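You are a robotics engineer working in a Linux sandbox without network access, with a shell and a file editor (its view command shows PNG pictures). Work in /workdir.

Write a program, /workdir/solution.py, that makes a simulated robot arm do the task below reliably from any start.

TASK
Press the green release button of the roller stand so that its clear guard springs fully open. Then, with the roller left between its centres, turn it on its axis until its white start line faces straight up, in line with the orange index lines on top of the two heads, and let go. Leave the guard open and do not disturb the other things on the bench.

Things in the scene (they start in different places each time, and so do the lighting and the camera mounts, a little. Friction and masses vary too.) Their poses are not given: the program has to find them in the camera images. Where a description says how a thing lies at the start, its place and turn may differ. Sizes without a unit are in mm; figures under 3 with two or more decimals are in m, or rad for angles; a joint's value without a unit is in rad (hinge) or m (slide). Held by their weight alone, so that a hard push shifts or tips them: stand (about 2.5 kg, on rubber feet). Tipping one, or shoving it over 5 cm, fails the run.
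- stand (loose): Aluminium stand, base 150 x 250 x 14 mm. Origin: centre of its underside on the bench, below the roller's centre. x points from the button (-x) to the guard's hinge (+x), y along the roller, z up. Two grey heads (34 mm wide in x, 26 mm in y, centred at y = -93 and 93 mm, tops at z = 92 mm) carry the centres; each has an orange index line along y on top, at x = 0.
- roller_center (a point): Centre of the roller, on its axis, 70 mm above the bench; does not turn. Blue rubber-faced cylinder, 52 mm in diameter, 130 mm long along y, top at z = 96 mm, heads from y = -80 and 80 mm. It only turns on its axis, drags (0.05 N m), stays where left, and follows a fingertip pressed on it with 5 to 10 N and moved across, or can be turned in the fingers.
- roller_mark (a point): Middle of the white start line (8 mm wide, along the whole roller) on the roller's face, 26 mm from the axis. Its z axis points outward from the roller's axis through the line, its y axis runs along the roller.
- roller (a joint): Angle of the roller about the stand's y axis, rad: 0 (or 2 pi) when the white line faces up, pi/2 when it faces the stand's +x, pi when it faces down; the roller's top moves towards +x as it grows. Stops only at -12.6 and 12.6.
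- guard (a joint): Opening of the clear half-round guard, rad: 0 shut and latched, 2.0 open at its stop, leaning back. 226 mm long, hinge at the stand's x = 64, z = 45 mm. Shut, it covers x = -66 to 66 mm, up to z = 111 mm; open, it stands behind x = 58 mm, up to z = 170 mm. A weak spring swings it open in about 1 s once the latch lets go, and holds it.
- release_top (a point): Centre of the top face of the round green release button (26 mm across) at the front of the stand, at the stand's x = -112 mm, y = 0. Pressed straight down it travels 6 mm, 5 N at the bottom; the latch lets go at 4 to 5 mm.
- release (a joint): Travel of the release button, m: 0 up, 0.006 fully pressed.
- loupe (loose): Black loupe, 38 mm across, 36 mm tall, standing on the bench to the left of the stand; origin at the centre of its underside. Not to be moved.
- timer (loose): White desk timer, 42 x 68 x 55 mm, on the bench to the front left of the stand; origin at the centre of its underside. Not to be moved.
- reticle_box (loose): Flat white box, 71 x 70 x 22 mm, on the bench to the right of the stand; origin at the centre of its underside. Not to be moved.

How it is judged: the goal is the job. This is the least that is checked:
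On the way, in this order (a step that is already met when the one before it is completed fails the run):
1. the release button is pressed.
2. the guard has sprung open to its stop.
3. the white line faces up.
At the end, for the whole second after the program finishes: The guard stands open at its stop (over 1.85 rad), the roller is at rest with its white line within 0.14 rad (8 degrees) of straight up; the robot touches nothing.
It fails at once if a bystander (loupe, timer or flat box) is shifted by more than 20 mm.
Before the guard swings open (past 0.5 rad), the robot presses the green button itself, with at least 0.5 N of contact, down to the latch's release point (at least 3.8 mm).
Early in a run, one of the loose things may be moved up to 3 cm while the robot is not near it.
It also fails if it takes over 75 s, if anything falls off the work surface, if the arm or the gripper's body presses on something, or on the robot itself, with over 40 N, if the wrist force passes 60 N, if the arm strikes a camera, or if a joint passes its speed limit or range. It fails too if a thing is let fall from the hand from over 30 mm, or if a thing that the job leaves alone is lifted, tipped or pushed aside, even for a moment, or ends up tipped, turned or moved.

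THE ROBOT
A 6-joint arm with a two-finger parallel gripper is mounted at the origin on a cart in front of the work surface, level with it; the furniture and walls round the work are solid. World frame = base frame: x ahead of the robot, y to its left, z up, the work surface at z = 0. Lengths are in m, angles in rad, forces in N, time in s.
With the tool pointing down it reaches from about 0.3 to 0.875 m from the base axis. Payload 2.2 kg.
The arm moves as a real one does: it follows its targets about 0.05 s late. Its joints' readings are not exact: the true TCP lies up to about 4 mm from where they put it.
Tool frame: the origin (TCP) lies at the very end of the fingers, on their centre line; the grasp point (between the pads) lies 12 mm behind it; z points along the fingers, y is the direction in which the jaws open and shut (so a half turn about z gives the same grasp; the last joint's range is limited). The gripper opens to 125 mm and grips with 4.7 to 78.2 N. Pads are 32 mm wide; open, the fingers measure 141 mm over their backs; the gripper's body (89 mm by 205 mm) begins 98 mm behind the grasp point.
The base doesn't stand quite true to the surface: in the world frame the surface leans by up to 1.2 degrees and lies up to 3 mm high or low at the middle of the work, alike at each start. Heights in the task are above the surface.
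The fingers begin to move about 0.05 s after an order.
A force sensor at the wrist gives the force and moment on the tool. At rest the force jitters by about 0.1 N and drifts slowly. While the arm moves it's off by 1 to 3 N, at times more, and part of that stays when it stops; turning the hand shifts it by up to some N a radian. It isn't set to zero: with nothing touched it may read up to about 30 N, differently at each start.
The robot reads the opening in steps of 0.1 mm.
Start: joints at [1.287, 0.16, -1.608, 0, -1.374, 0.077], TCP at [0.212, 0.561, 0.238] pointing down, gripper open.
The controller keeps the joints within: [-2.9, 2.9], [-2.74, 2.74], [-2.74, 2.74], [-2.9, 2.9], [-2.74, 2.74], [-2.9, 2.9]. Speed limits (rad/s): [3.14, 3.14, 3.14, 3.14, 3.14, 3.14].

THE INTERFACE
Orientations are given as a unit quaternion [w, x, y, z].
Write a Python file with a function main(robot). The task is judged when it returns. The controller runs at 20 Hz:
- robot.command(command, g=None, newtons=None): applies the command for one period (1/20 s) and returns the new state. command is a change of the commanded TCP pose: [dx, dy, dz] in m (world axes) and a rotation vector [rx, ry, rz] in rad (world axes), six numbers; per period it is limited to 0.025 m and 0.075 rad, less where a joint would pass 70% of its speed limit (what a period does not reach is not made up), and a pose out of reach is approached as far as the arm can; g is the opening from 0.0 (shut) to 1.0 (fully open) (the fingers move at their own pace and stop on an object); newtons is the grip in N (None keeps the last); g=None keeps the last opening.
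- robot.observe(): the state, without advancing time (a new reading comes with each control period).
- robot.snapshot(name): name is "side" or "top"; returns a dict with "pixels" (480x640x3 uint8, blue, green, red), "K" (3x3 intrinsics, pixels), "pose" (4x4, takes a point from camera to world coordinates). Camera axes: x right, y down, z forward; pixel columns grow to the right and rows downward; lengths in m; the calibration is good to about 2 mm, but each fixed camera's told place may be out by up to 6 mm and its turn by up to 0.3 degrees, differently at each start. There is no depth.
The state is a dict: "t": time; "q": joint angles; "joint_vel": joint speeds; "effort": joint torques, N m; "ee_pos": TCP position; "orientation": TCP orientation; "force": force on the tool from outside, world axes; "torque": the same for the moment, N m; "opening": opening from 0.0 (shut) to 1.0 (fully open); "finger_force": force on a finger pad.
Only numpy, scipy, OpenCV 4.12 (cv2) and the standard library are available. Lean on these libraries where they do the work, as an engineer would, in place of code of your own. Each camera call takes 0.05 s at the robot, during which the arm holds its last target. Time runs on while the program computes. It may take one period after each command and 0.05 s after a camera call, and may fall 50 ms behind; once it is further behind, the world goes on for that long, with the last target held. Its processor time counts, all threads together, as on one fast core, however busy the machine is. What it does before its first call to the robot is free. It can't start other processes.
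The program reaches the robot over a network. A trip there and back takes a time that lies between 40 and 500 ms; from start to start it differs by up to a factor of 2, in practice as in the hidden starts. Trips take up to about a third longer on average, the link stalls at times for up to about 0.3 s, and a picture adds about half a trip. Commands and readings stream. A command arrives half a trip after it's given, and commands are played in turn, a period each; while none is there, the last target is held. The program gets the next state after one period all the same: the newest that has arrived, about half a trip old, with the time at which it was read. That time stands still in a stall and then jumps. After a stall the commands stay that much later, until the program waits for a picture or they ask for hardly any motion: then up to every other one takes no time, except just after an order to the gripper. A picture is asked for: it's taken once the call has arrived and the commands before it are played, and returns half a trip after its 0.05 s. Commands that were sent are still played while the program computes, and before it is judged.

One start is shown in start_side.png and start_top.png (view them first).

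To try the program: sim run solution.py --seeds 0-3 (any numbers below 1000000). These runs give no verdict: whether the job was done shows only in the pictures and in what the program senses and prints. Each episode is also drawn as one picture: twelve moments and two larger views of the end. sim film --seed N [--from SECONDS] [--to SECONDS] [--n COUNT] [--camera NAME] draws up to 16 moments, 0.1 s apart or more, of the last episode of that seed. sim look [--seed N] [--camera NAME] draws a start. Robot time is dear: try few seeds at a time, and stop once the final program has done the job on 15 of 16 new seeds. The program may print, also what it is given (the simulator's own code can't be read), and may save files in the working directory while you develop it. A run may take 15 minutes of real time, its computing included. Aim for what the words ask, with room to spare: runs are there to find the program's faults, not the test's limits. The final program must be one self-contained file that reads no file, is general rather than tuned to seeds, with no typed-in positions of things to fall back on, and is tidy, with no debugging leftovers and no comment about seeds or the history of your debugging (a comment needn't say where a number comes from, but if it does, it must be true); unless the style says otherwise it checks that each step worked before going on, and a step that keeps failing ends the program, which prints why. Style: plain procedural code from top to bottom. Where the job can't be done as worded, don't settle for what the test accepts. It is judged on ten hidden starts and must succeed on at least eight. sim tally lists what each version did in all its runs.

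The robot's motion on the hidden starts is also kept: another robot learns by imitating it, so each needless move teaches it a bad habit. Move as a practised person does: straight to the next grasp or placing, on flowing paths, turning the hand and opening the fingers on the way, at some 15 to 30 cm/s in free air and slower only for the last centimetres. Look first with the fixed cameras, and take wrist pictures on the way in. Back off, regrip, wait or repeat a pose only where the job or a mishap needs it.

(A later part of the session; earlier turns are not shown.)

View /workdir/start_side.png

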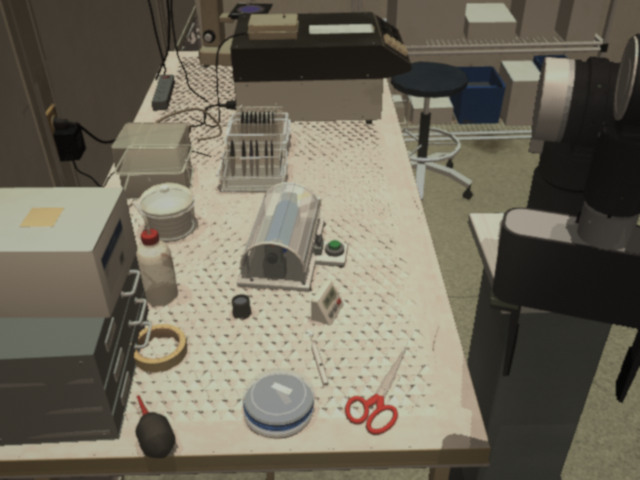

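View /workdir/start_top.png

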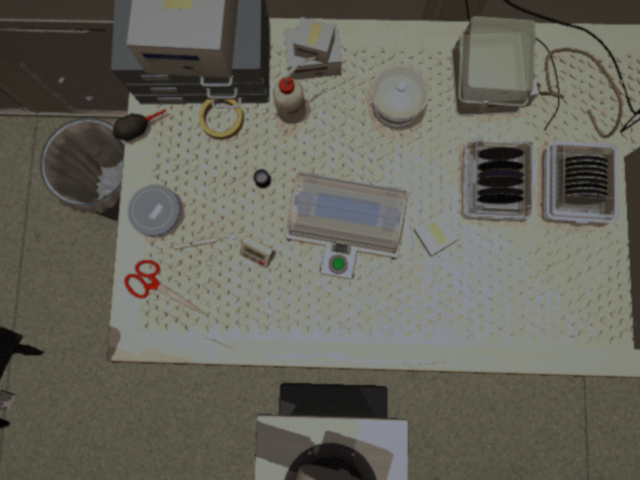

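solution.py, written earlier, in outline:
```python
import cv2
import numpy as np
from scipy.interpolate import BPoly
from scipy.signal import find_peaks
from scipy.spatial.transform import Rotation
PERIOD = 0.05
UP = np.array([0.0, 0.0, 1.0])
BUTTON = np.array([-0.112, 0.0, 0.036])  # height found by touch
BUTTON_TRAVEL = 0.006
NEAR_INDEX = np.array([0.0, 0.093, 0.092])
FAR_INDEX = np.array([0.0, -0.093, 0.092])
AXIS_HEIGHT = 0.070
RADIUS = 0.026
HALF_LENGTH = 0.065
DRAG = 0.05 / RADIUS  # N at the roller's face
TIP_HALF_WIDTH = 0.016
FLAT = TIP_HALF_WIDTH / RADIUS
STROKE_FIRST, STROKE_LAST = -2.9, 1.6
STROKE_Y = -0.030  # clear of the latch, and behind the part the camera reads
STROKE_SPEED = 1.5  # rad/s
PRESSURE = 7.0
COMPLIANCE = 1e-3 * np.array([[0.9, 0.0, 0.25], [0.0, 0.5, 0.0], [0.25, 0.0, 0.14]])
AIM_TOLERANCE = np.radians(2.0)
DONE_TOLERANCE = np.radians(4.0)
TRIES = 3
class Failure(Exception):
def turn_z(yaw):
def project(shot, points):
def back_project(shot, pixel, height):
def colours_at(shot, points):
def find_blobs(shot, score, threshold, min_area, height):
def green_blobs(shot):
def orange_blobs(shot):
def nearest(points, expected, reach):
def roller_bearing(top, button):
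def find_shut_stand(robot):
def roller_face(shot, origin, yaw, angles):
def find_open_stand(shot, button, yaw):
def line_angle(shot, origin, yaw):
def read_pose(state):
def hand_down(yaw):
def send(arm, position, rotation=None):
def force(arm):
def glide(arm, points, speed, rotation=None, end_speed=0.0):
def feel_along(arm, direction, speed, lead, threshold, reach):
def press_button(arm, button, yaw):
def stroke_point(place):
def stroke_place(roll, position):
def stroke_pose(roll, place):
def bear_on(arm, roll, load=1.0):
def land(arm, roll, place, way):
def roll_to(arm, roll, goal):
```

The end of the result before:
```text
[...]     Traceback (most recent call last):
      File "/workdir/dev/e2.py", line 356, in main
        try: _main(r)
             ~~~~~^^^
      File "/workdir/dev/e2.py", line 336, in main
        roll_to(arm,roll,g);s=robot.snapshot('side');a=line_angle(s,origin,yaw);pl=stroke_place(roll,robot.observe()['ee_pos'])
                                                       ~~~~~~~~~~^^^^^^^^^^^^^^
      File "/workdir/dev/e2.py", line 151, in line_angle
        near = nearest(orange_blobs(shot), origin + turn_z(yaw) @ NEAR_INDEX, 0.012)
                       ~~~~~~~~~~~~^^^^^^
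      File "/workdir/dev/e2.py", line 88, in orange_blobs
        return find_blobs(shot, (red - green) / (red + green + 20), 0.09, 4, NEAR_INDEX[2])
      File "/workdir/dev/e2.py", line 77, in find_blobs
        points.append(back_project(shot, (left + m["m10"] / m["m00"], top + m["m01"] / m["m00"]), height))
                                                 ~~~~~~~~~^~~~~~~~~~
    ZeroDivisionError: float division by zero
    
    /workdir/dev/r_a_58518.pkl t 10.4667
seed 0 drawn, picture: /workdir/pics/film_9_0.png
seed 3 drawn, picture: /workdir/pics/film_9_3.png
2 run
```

```bash
cd /workdir; cat > dev/p3.py <<'E'
import pickle,sys; sys.path.insert(0,'.')
from solution import *
import matplotlib; matplotlib.use('Agg'); import matplotlib.pyplot as plt
fs=sys.argv[1:]
fig,ax=plt.subplots(3,len(fs),figsize=(8*len(fs),11),squeeze=False)
for j,f in enumerate(fs):
    log,pics=pickle.load(open(f,'rb'))
    L=[l for l in log if l[4] is not None and l[4].shape==(3,)]
    t=np.array([l[2]['t'] for l in L]);F=np.array([l[2]['force']-l[4] for l in L]);P=np.array([l[2]['ee_pos'] for l in L])
    ax[0,j].plot(t,F);ax[0,j].grid()
    R=[l for l in log if l[3] is not None]
    o=[]
    for l in R:
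        r=l[3];pl=stroke_place(r,l[2]['ee_pos']);p,n,tg=stroke_pose(r,pl);ff=l[2]['force']-l[4]
        o.append([l[2]['t'],ff@n,ff@tg,pl,r['place'],r['trim']])
    o=np.array(o);ax[1,j].plot(o[:,0],o[:,1:],'.-');ax[1,j].grid()
    A=R[-1][3]['axes'];c=R[-1][3]['centre'];Q=(P-c)@A;C=(np.array([l[1] for l in L])-c)@A
    ax[2,j].plot(Q[:,0],Q[:,2],'.-',C[:,0],C[:,2],'.-');ax[2,j].axis('equal');ax[2,j].grid()
plt.tight_layout();plt.savefig('dev/T.png',dpi=80)
E
cat > dev/p4.py <<'E'
import pickle,sys; sys.path.insert(0,'.')
from solution import *
rows=[]
for f in sys.argv[1:]:
    log,pics=pickle.load(open(f,'rb'))
    c=[l for l in log if l[3] is not None][-1][3]['centre']
    L=[]
    for p in pics[3:]:
        s=p[3];u,v=project(s,c+[-.02,.03,0]).astype(int)
        L.append(cv2.resize(s['pixels'][v-50:v+50,u-50:u+50],None,fx=3,fy=3,interpolation=cv2.INTER_CUBIC))
    while len(L)%6:L.append(L[0]*0)
    rows+=[np.hstack(L[i:i+6]) for i in range(0,len(L),6)]
cv2.imwrite('dev/S.png',np.vstack(rows))
E
python3 dev/p3.py dev/r_a_45408.pkl dev/r_a_58518.pkl;python3 dev/p4.py dev/r_a_45408.pkl dev/r_a_58518.pkl
```

View /workdir/dev/S.png

View /workdir/dev/T.png

```text
Traceback (most recent call last):
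  File "/workdir/dev/p3.py", line 3, in <module>
    import matplotlib; matplotlib.use('Agg'); import matplotlib.pyplot as plt
    ^^^^^^^^^^^^^^^^^
ModuleNotFoundError: No module named 'matplotlib'
```

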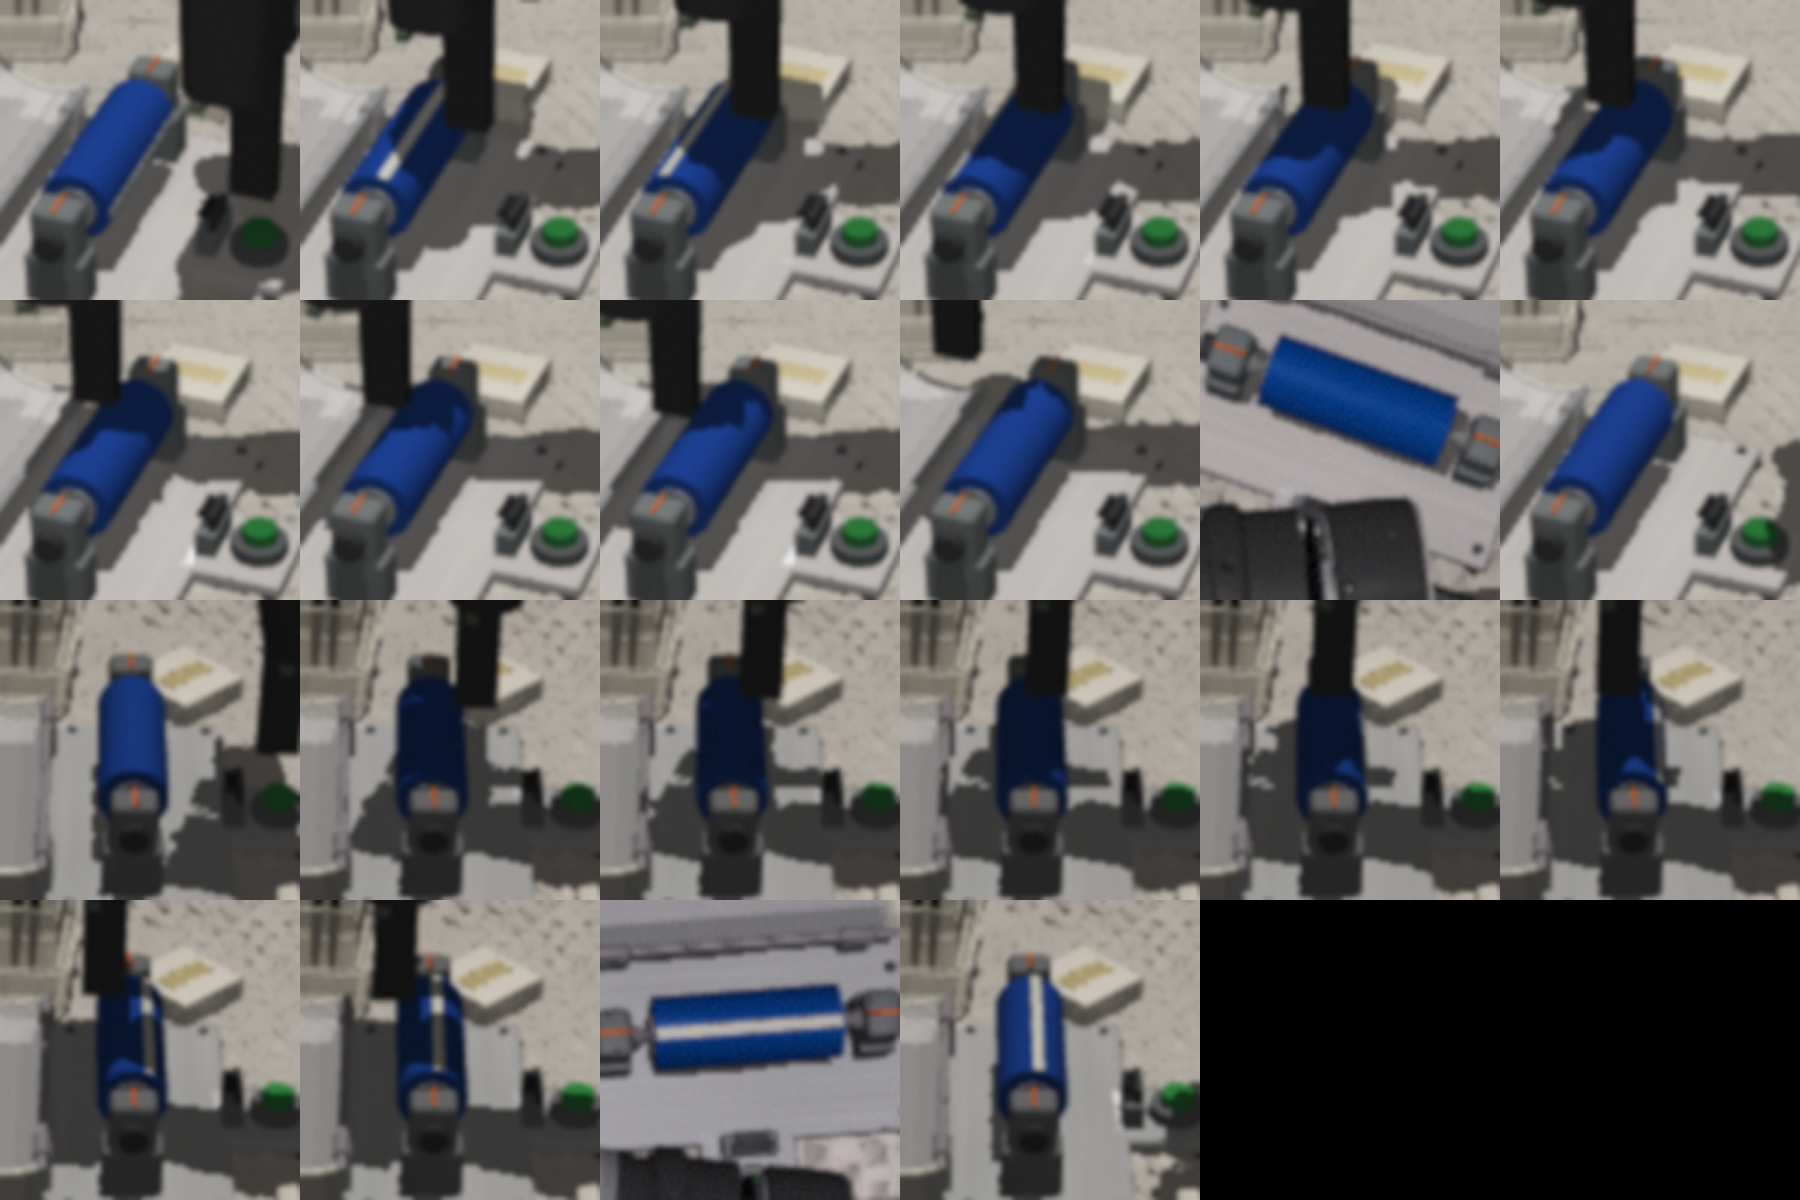

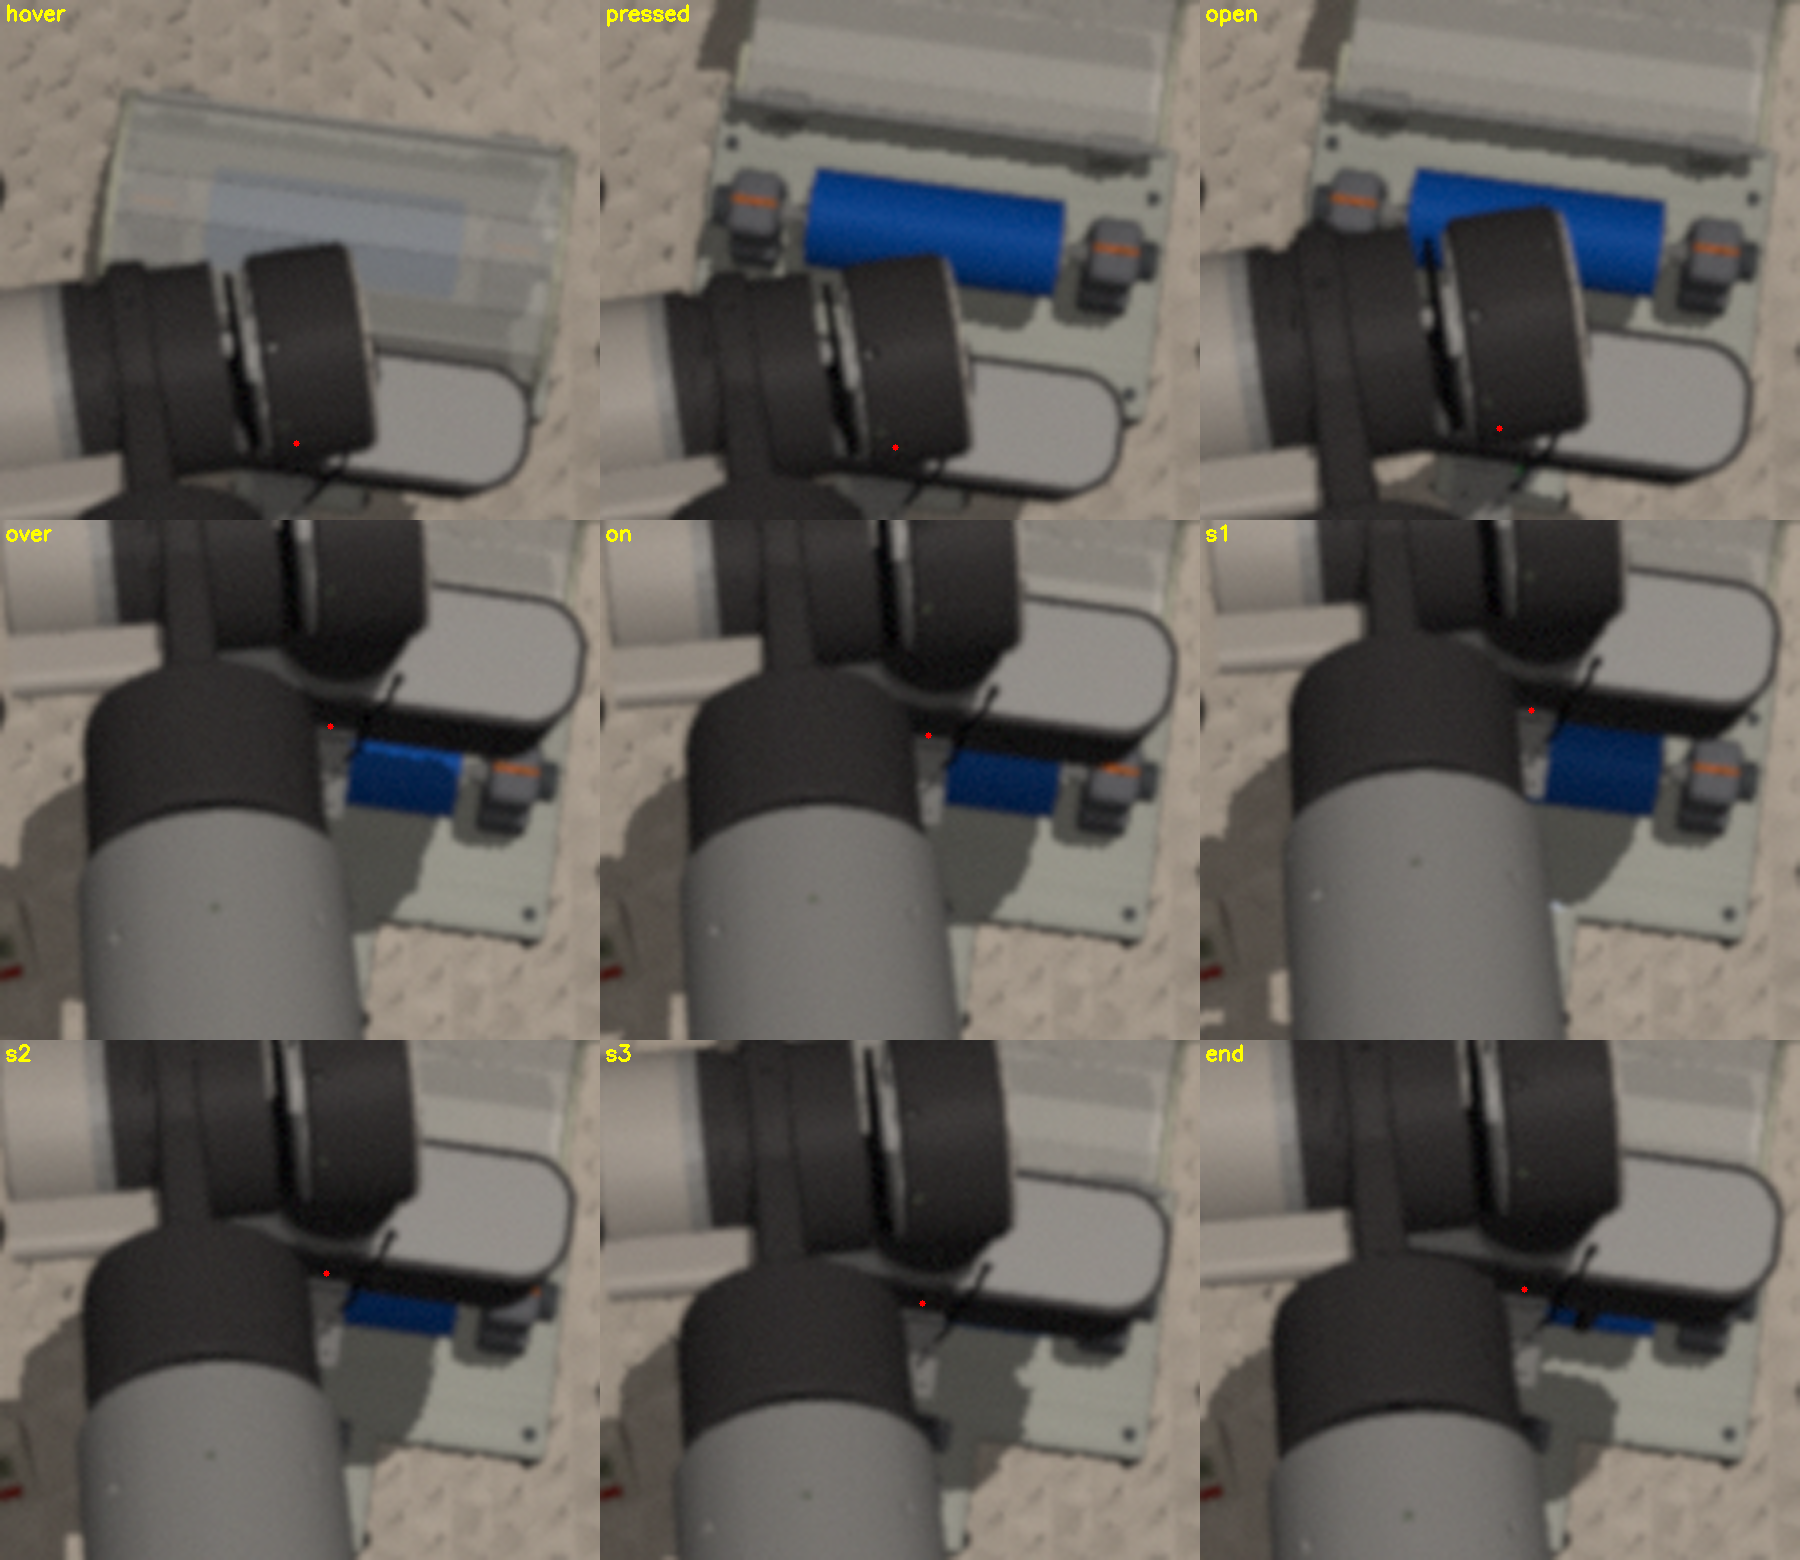

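```bash
cd /workdir; cat > dev/p3.py <<'E'
import pickle,sys; sys.path.insert(0,'.')
from solution import *
np.set_printoptions(precision=1,suppress=True,linewidth=200)
log,pics=pickle.load(open(sys.argv[1],'rb'))
at={p[1] for p in pics}
for i,l in enumerate(log):
    if i in at: print('-- picture')
    s=l[2]
    if l[4] is None and i<len(log)-1 and log[min(i+6,len(log)-1)][4] is None: continue
    ff=s['force']-(l[4] if l[4] is not None else 0);r=l[3]
    if r is None: print(l[0][:6],'%.2f'%s['t'],l[1]*1e3,s['ee_pos']*1e3,ff)
    else:
        pl=stroke_place(r,s['ee_pos']);p,n,tg=stroke_pose(r,pl)
        print('roll %.2f Fn %.1f Ft %.1f cmd %.1f is %.1f trim %.1f'%(s['t'],ff@n,ff@tg,np.degrees(r['place']),np.degrees(pl),r['trim']))
E
python3 dev/p3.py dev/r_a_45408.pkl
```

```bash
cd /workdir; cat > dev/p5.py <<'E'
import pickle,sys; sys.path.insert(0,'.')
from solution import *
np.set_printoptions(precision=2,suppress=True,linewidth=250)
class R:
    def __init__(s,p): s.p=iter(p)
    def snapshot(s,n): return next(s.p)[3]
for f in sys.argv[1:]:
    log,pics=pickle.load(open(f,'rb'))
    b,yaw,off=find_shut_stand(R(pics))
    o,yaw=find_open_stand(pics[3][3],b-off,yaw)
    for p in pics[3:]:
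        if p[0]=='top':continue
        shot=p[3];eye=turn_z(yaw).T@(shot['pose'][:3,3]-o);v=np.arctan2(eye[0],eye[2]-.07)
        bl,g,r=roller_face(shot,o,yaw,v+np.arcsin(np.linspace(-1,1,27)))
        print(round(np.degrees(v)),(np.median((r+5)/(bl+5),axis=1)*100).astype(int))
E
python3 dev/p5.py dev/r_a_*
```

```text
-- picture
glide 2.71 [439.7  10.2  93.4] [433.4  27.5 109.8] [  8.6   8.1 -19.8]
glide 2.76 [441.   7.  89.] [436.2  20.8 105.1] [  9.4   8.4 -20. ]
glide 2.81 [441.8   5.3  85.1] [438.5  15.5 100.4] [  8.7   7.2 -19.5]
glide 2.86 [442.    4.7  82.1] [440.5  11.8  96. ] [  8.7   7.  -19.1]
glide 2.91 [442.1   4.6  81. ] [442.    9.6  91.8] [  9.    6.7 -19.8]
-- picture
main 3.12 [442.1   4.6  81. ] [444.5   9.3  87. ] [  8.8   8.  -19.1]
glide 3.17 [444.3   9.1  85.3] [444.3   9.4  86.9] [-0.4  0.1 -0.5]
glide 3.22 [444.    8.6  81.8] [444.    9.4  86.7] [-0.9 -0.  -0.1]
glide 3.27 [443.6   8.   76.6] [445.1   9.5  86.6] [-0.9  0.1  1.1]
glide 3.32 [443.1   7.3  69.7] [447.    9.7  85.1] [ 0.8 -0.4  1.9]
glide 3.37 [442.7   6.6  62.2] [447.2   9.4  80.6] [0.1 0.  1.7]
glide 3.42 [442.4   6.1  55.7] [445.9   8.4  73.4] [-0.8 -0.2  1.5]
glide 3.47 [442.2   5.9  50.4] [444.    7.5  64.7] [-0.3  0.2 -0.3]
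glide 3.52 [442.2   5.8  46.4] [441.4   6.6  54.9] [-0.2 -0.1 -2. ]
glide 3.57 [442.2   5.8  44. ] [440.2   6.1  49.4] [-1.  -0.9 -1.7]
feel_a 3.62 [442.2   5.8  43.9] [440.    5.8  44.9] [-0.9 -0.2 -1.9]
feel_a 3.67 [442.2   5.8  42.7] [440.4   5.7  42.3] [-0.3  0.  -1.5]
feel_a 3.72 [442.2   5.8  41.4] [440.6   5.7  41.6] [-0.9  0.1 -1.3]
feel_a 3.77 [442.2   5.8  40.2] [441.7   5.9  42.1] [-1.   0.   0.5]
feel_a 3.82 [442.2   5.8  38.9] [443.5   6.1  42.1] [1.  0.2 0.6]
feel_a 3.87 [442.2   5.8  37.7] [443.4   6.1  41. ] [-0.3  0.   0. ]
feel_a 3.92 [442.2   5.8  36.4] [442.9   6.1  39.4] [-0.6  0.4 -0.4]
feel_a 3.97 [442.2   5.8  35.2] [442.6   6.   38.3] [-0.8 -0.  -0.4]
feel_a 4.02 [442.2   5.8  33.9] [442.5   6.1  37. ] [-0.7  0.7 -0. ]
feel_a 4.07 [442.2   5.8  32.7] [442.5   6.   35.6] [-0.5  0.2  2.1]
press_ 4.12 [442.2   5.8  31.4] [442.5   6.   34.6] [-0.8 -0.2  2.7]
press_ 4.17 [442.2   5.8  30.2] [442.5   6.   33.4] [-1.3 -0.2  3.3]
press_ 4.22 [442.2   5.8  29.6] [442.5   6.   32.1] [-0.9 -0.1  4.2]
press_ 4.27 [442.2   5.8  29.6] [442.5   6.   30.9] [-1.  -0.3  4.2]
press_ 4.32 [442.2   5.8  29.3] [442.5   5.9  29.7] [-0.6  0.2  4. ]
press_ 4.37 [442.2   5.8  29. ] [442.6   5.9  29.7] [-1.9  0.   5.3]
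press_ 4.42 [442.2   5.8  28.7] [442.5   5.9  29.7] [-1.8  0.2  6.7]
glide 4.47 [442.2   5.8  30.5] [442.5   5.9  29.6] [-2.2  0.3  8.8]
glide 4.52 [442.2   5.8  34. ] [442.6   5.9  29.6] [-2.7  0.3 10.2]
glide 4.57 [442.2   5.8  39.2] [442.6   5.9  29.6] [-1.8  0.2  7.6]
glide 4.62 [442.2   5.8  46.2] [442.5   5.9  30.5] [1.7 0.1 1.6]
glide 4.67 [442.2   5.8  53.5] [442.2   6.   34.3] [ 2.9 -0.2 -0.2]
glide 4.72 [442.2   5.8  59.5] [439.4   5.7  39.9] [-1.3 -0.3 -1.2]
glide 4.77 [442.2   5.8  64.3] [438.    5.7  47. ] [-2.9 -0.8 -1. ]
glide 4.82 [442.2   5.8  67.8] [439.9   5.9  55.1] [-0.3 -0.   0.2]
glide 4.87 [442.2   5.8  69.7] [441.9   6.1  61.9] [ 0.5 -0.2  1.3]
-- picture
glide 5.08 [443.2   4.4  69.7] [441.9   6.1  69.4] [-0.5 -0.4 -0.9]
glide 5.12 [445.2   1.5  69.6] [441.4   6.1  69.1] [-1.6  0.3 -0.8]
glide 5.17 [448.2  -2.8  69.5] [442.1   5.6  69.1] [-1.   0.7 -0.1]
glide 5.22 [452.3  -8.4  69.3] [443.3   3.2  68.9] [-0.7  0.7 -0.4]
glide 5.28 [457.5 -15.5  68.7] [445.9  -0.7  68.8] [-1.4  0.6 -0.4]
glide 5.33 [463.5 -23.4  67.6] [449.8  -6.1  68.8] [-1.4  1.2 -0.5]
glide 5.38 [469.4 -30.9  66. ] [455.1 -12.9  68.4] [-1.2  1.3  0.2]
glide 5.42 [474.7 -37.2  63.8] [461.3 -20.9  67.6] [-1.   0.7 -0.1]
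glide 5.47 [479.2 -42.2  61.2] [467.7 -29.2  66.1] [-0.2 -0.5  0.5]
glide 5.53 [483.  -45.9  58.1] [473.5 -36.6  63.9] [ 0.  -1.1  0.9]
glide 5.58 [485.8 -48.1  55. ] [478.2 -42.4  61.1] [-0.2 -0.7  0.5]
glide 5.62 [487.6 -49.2  52.2] [482.  -46.6  57.9] [-0.2 -0.6  0. ]
glide 5.67 [488.2 -49.4  51.1] [484.9 -49.3  54.5] [ 0.8 -0.9  0.2]
feel_a 5.72 [489.6 -49.9  51.1] [486.6 -50.3  51.2] [ 0.9 -1.  -0.2]
feel_a 5.78 [491.  -50.4  51.1] [486.7 -50.3  49. ] [ 0.2 -0.5 -1.1]
feel_a 5.83 [492.4 -50.9  51.1] [486.6 -50.   48.7] [-2.3  0.6 -1. ]
feel_a 5.88 [493.5 -51.2  51.1] [489.  -50.3  49.7] [-0.5 -0.6  0. ]
feel_a 5.92 [494.9 -51.7  51.1] [491.7 -50.2  50.9] [0.2 0.3 0.9]
feel_a 5.97 [496.4 -52.2  51.1] [493.9 -50.4  51.4] [0.4 0.1 0.5]
feel_a 6.03 [497.8 -52.7  51.1] [494.  -50.5  51.2] [-4.   1.9  2. ]
roll 6.08 Fn 6.3 Ft 2.1 cmd -166.2 is -167.0 trim 0.0
roll 6.12 Fn 8.3 Ft 1.7 cmd -164.7 is -168.5 trim 0.0
roll 6.17 Fn 9.1 Ft -0.8 cmd -161.9 is -168.8 trim 0.0
roll 6.22 Fn 9.4 Ft -2.6 cmd -157.6 is -167.9 trim 0.0
roll 6.28 Fn 9.1 Ft -2.2 cmd -153.3 is -166.2 trim 0.0
roll 6.33 Fn 8.2 Ft -2.7 cmd -149.0 is -163.8 trim -0.2
roll 6.38 Fn 8.0 Ft -2.9 cmd -144.7 is -159.5 trim -0.3
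roll 6.42 Fn 8.8 Ft -2.6 cmd -140.4 is -154.6 trim -0.3
roll 6.47 Fn 8.5 Ft -2.2 cmd -136.1 is -150.2 trim -0.5
roll 6.53 Fn 8.2 Ft -2.5 cmd -131.8 is -145.8 trim -0.6
roll 6.58 Fn 8.0 Ft -2.4 cmd -127.5 is -141.4 trim -0.7
roll 6.62 Fn 7.8 Ft -2.2 cmd -123.2 is -137.0 trim -0.8
roll 6.67 Fn 7.2 Ft -1.9 cmd -118.9 is -132.6 trim -0.9
roll 6.72 Fn 6.5 Ft -1.6 cmd -114.6 is -128.1 trim -0.9
roll 6.78 Fn 7.0 Ft -1.9 cmd -110.3 is -123.6 trim -0.8
roll 6.83 Fn 6.1 Ft -2.3 cmd -106.0 is -119.2 trim -0.8
roll 6.88 Fn 6.6 Ft -2.0 cmd -101.7 is -114.1 trim -0.8
roll 6.92 Fn 7.2 Ft -2.4 cmd -97.4 is -110.5 trim -0.7
roll 6.97 Fn 7.3 Ft -2.4 cmd -93.1 is -106.3 trim -0.7
roll 7.03 Fn 7.3 Ft -2.7 cmd -89.6 is -102.0 trim -0.8
roll 7.08 Fn 8.0 Ft -2.4 cmd -87.1 is -97.7 trim -0.8
roll 7.12 Fn 8.7 Ft -2.3 cmd -85.9 is -93.5 trim -0.9
-- picture
roll 7.33 Fn 9.0 Ft -1.9 cmd -84.5 is -85.9 trim -1.0
roll 7.38 Fn 8.7 Ft -1.8 cmd -81.6 is -85.9 trim -1.2
roll 7.43 Fn 8.0 Ft -2.7 cmd -77.3 is -85.8 trim -1.3
roll 7.48 Fn 7.4 Ft -3.5 cmd -73.1 is -84.6 trim -1.4
roll 7.53 Fn 7.1 Ft -2.7 cmd -68.8 is -80.2 trim -1.4
roll 7.58 Fn 7.3 Ft -2.6 cmd -65.0 is -74.7 trim -1.4
roll 7.64 Fn 7.8 Ft -2.5 cmd -62.2 is -68.2 trim -1.5
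roll 7.68 Fn 7.8 Ft -2.7 cmd -60.6 is -64.0 trim -1.5
-- picture
roll 7.89 Fn 7.2 Ft -1.7 cmd -59.1 is -54.9 trim -1.6
roll 7.94 Fn 7.3 Ft -1.9 cmd -56.3 is -54.9 trim -1.6
roll 7.99 Fn 6.8 Ft -2.5 cmd -52.0 is -54.8 trim -1.6
roll 8.04 Fn 6.7 Ft -3.3 cmd -47.7 is -54.1 trim -1.6
roll 8.09 Fn 6.4 Ft -3.3 cmd -43.4 is -51.0 trim -1.6
roll 8.14 Fn 5.3 Ft -2.7 cmd -39.6 is -45.9 trim -1.5
roll 8.19 Fn 9.8 Ft -4.8 cmd -36.9 is -42.0 trim -1.4
roll 8.24 Fn 8.5 Ft -2.9 cmd -35.2 is -36.5 trim -1.6
-- picture
roll 8.45 Fn 7.5 Ft -2.0 cmd -33.8 is -30.3 trim -1.7
roll 8.49 Fn 7.5 Ft -2.0 cmd -30.9 is -30.2 trim -1.8
roll 8.54 Fn 6.7 Ft -2.7 cmd -26.6 is -30.2 trim -1.8
roll 8.59 Fn 5.9 Ft -3.3 cmd -22.3 is -29.4 trim -1.8
roll 8.64 Fn 5.4 Ft -3.4 cmd -18.0 is -26.5 trim -1.7
roll 8.69 Fn 5.3 Ft -2.8 cmd -14.3 is -21.8 trim -1.6
roll 8.74 Fn 5.5 Ft -2.4 cmd -11.5 is -17.2 trim -1.4
roll 8.79 Fn 5.4 Ft -2.2 cmd -9.8 is -13.0 trim -1.3
-- picture
roll 8.99 Fn 5.0 Ft -2.0 cmd -8.4 is -6.2 trim -1.2
roll 9.04 Fn 5.4 Ft -2.1 cmd -5.5 is -6.1 trim -1.0
roll 9.09 Fn 4.9 Ft -2.9 cmd -1.2 is -6.1 trim -0.9
roll 9.14 Fn 5.7 Ft -3.5 cmd 3.1 is -5.2 trim -0.7
roll 9.19 Fn 5.0 Ft -3.0 cmd 7.4 is -1.6 trim -0.6
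roll 9.24 Fn 5.1 Ft -2.7 cmd 11.1 is 3.4 trim -0.5
roll 9.29 Fn 5.3 Ft -2.3 cmd 13.9 is 8.0 trim -0.3
roll 9.35 Fn 5.9 Ft -2.0 cmd 15.6 is 12.9 trim -0.2
-- picture
roll 9.60 Fn 6.1 Ft -1.8 cmd 17.0 is 18.6 trim -0.1
roll 9.65 Fn 5.7 Ft -1.8 cmd 19.8 is 18.6 trim -0.0
roll 9.70 Fn 5.5 Ft -2.4 cmd 24.1 is 18.6 trim 0.1
roll 9.75 Fn 6.0 Ft -3.5 cmd 28.4 is 19.3 trim 0.2
roll 9.80 Fn 5.7 Ft -3.3 cmd 32.7 is 22.6 trim 0.3
roll 9.86 Fn 5.1 Ft -2.7 cmd 36.5 is 28.5 trim 0.4
roll 9.90 Fn 4.2 Ft -2.5 cmd 39.3 is 32.4 trim 0.6
roll 9.95 Fn 4.1 Ft -2.3 cmd 40.9 is 36.0 trim 0.8
-- picture
roll 10.15 Fn 3.6 Ft -1.6 cmd 42.4 is 41.0 trim 1.0
roll 10.20 Fn 4.1 Ft -1.6 cmd 45.2 is 41.1 trim 1.3
roll 10.25 Fn 4.6 Ft -2.1 cmd 49.5 is 41.1 trim 1.5
roll 10.30 Fn 6.3 Ft -2.4 cmd 53.8 is 41.9 trim 1.7
roll 10.35 Fn 6.4 Ft -1.9 cmd 58.1 is 44.6 trim 1.8
roll 10.40 Fn 7.1 Ft -2.3 cmd 61.9 is 48.1 trim 1.8
roll 10.45 Fn 3.7 Ft -0.6 cmd 64.6 is 52.4 trim 1.8
roll 10.50 Fn 7.1 Ft -2.2 cmd 66.3 is 55.3 trim 2.1
-- picture
roll 10.70 Fn 6.5 Ft -0.9 cmd 67.7 is 62.4 trim 2.0
roll 10.75 Fn 6.7 Ft -1.5 cmd 70.6 is 62.5 trim 2.1
roll 10.80 Fn 7.0 Ft -2.3 cmd 74.9 is 62.8 trim 2.1
roll 10.86 Fn 7.7 Ft -2.2 cmd 79.2 is 65.8 trim 2.1
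roll 10.90 Fn 8.1 Ft -1.6 cmd 83.5 is 69.4 trim 2.1
roll 10.95 Fn 8.3 Ft -1.3 cmd 87.2 is 74.5 trim 2.0
roll 11.00 Fn 8.2 Ft -1.1 cmd 90.0 is 79.4 trim 1.9
roll 11.05 Fn 8.8 Ft -1.0 cmd 91.7 is 84.1 trim 1.8
-- picture
roll 11.25 Fn 8.0 Ft -0.1 cmd 91.7 is 91.3 trim 1.8
roll 11.30 Fn 8.0 Ft -0.3 cmd 91.7 is 91.3 trim 1.8
roll 11.35 Fn 4.5 Ft -0.9 cmd 91.7 is 91.3 trim 1.8
glide 11.40 [570.3 -77.5  82.4] [569.  -77.3  81.2] [ 1.8 -0.3  2.7]
glide 11.46 [572.3 -78.2  85.1] [569.5 -77.7  81.1] [1.1 0.1 1.4]
glide 11.50 [574.4 -78.9  89.9] [569.8 -77.9  81.1] [ 0.8  0.3 -0.2]
glide 11.55 [576.2 -79.5  96.6] [569.9 -78.   82.1] [-0.2  0.5 -1.7]
glide 11.60 [577.3 -79.9 104. ] [570.3 -78.6  85.3] [-1.6  0.2 -2.1]
glide 11.65 [578.  -80.1 111.3] [572.4 -79.4  91.1] [-0.1 -0.1 -1. ]
glide 11.70 [578.3 -80.2 117.4] [575.  -80.   99.2] [-0.5 -0.7 -0.7]
glide 11.75 [578.4 -80.3 122.3] [577.3 -80.3 108.2] [ 0.1 -0.9  0.4]
glide 11.80 [578.5 -80.3 125.8] [579.1 -80.4 116.5] [-0.1  0.   1.4]
glide 11.86 [578.5 -80.3 127.9] [580.  -80.4 123.6] [-0.5 -0.2  1.6]
```

```text
-29 [97 96 88 66 39 25 23 22 22 22 22 22 22 22 22 21 22 22 22 22 22 22 22 23 27 45 70]
-29 [ 81  56  33  26  25  25  25  25  25  25  25  24  27  43  72  95 103  99  82  53  29  22  22  23  28  45  68]
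-29 [79 54 32 25 25 25 25 24 25 24 25 25 25 25 24 24 24 24 26 35 62 89 99 92 72 61 73]
-29 [ 83  58  34  25  24  24  24  24  24  24  23  24  24  24  24  24  24  25  24  25  24  24  27  39  66  89 100]
-29 [80 54 31 25 24 23 22 22 22 22 22 22 23 24 24 25 25 25 24 24 25 24 25 26 34 60 73]
-29 [78 51 30 25 24 23 23 22 22 22 22 22 22 21 22 22 22 22 23 23 25 25 24 26 33 57 71]
-29 [79 52 30 24 23 23 23 22 22 22 22 22 22 22 22 21 22 22 22 22 22 22 22 23 32 53 70]
-29 [78 52 30 24 23 23 22 22 22 22 22 22 22 22 22 21 22 22 22 22 22 22 22 22 27 45 69]
-29 [83 57 32 25 24 23 22 22 22 22 22 22 22 22 22 22 22 22 22 22 22 22 22 23 27 44 69]
-29 [80 55 31 24 23 23 23 22 22 22 22 22 22 22 22 21 21 22 22 22 22 22 22 22 25 41 66]
-29 [80 55 31 25 24 23 23 23 23 22 22 22 22 22 22 22 22 22 22 22 22 22 22 22 28 45 70]
3 [85 61 34 23 23 22 22 22 22 22 22 22 22 22 22 22 22 22 22 22 22 23 23 24 36 53 75]
3 [83 66 42 29 27 27 27 27 27 26 26 27 27 27 27 27 27 27 27 27 27 27 28 28 31 40 58]
3 [84 69 44 30 28 27 27 27 27 27 27 27 27 27 26 27 27 27 26 26 27 27 27 28 31 41 58]
3 [87 84 63 32 27 26 27 27 27 27 27 27 27 27 27 27 28 27 27 27 26 27 27 27 31 41 58]
3 [98 93 72 41 28 26 26 26 26 27 27 27 28 27 27 26 27 27 27 27 27 26 27 27 30 40 58]
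3 [92 95 95 99 89 64 39 28 27 27 27 27 26 26 26 27 26 26 26 27 26 27 27 28 31 41 67]
3 [ 96  90  68  40  55  85 101 105  94  70  44  30  27  26  27  27  26  26  26  26  26  27  26  27  31  44  68]
3 [ 96  89  66  34  28  27  28  38  63  89 103 106  98  75  45  29  27  26  26  26  26  26  27  27  31  44  65]
3 [ 93  79  49  26  23  22  23  32  61  90 104 107 100  80  48  26  22  22  22  22  22  23  23  23  31  43  58]
```

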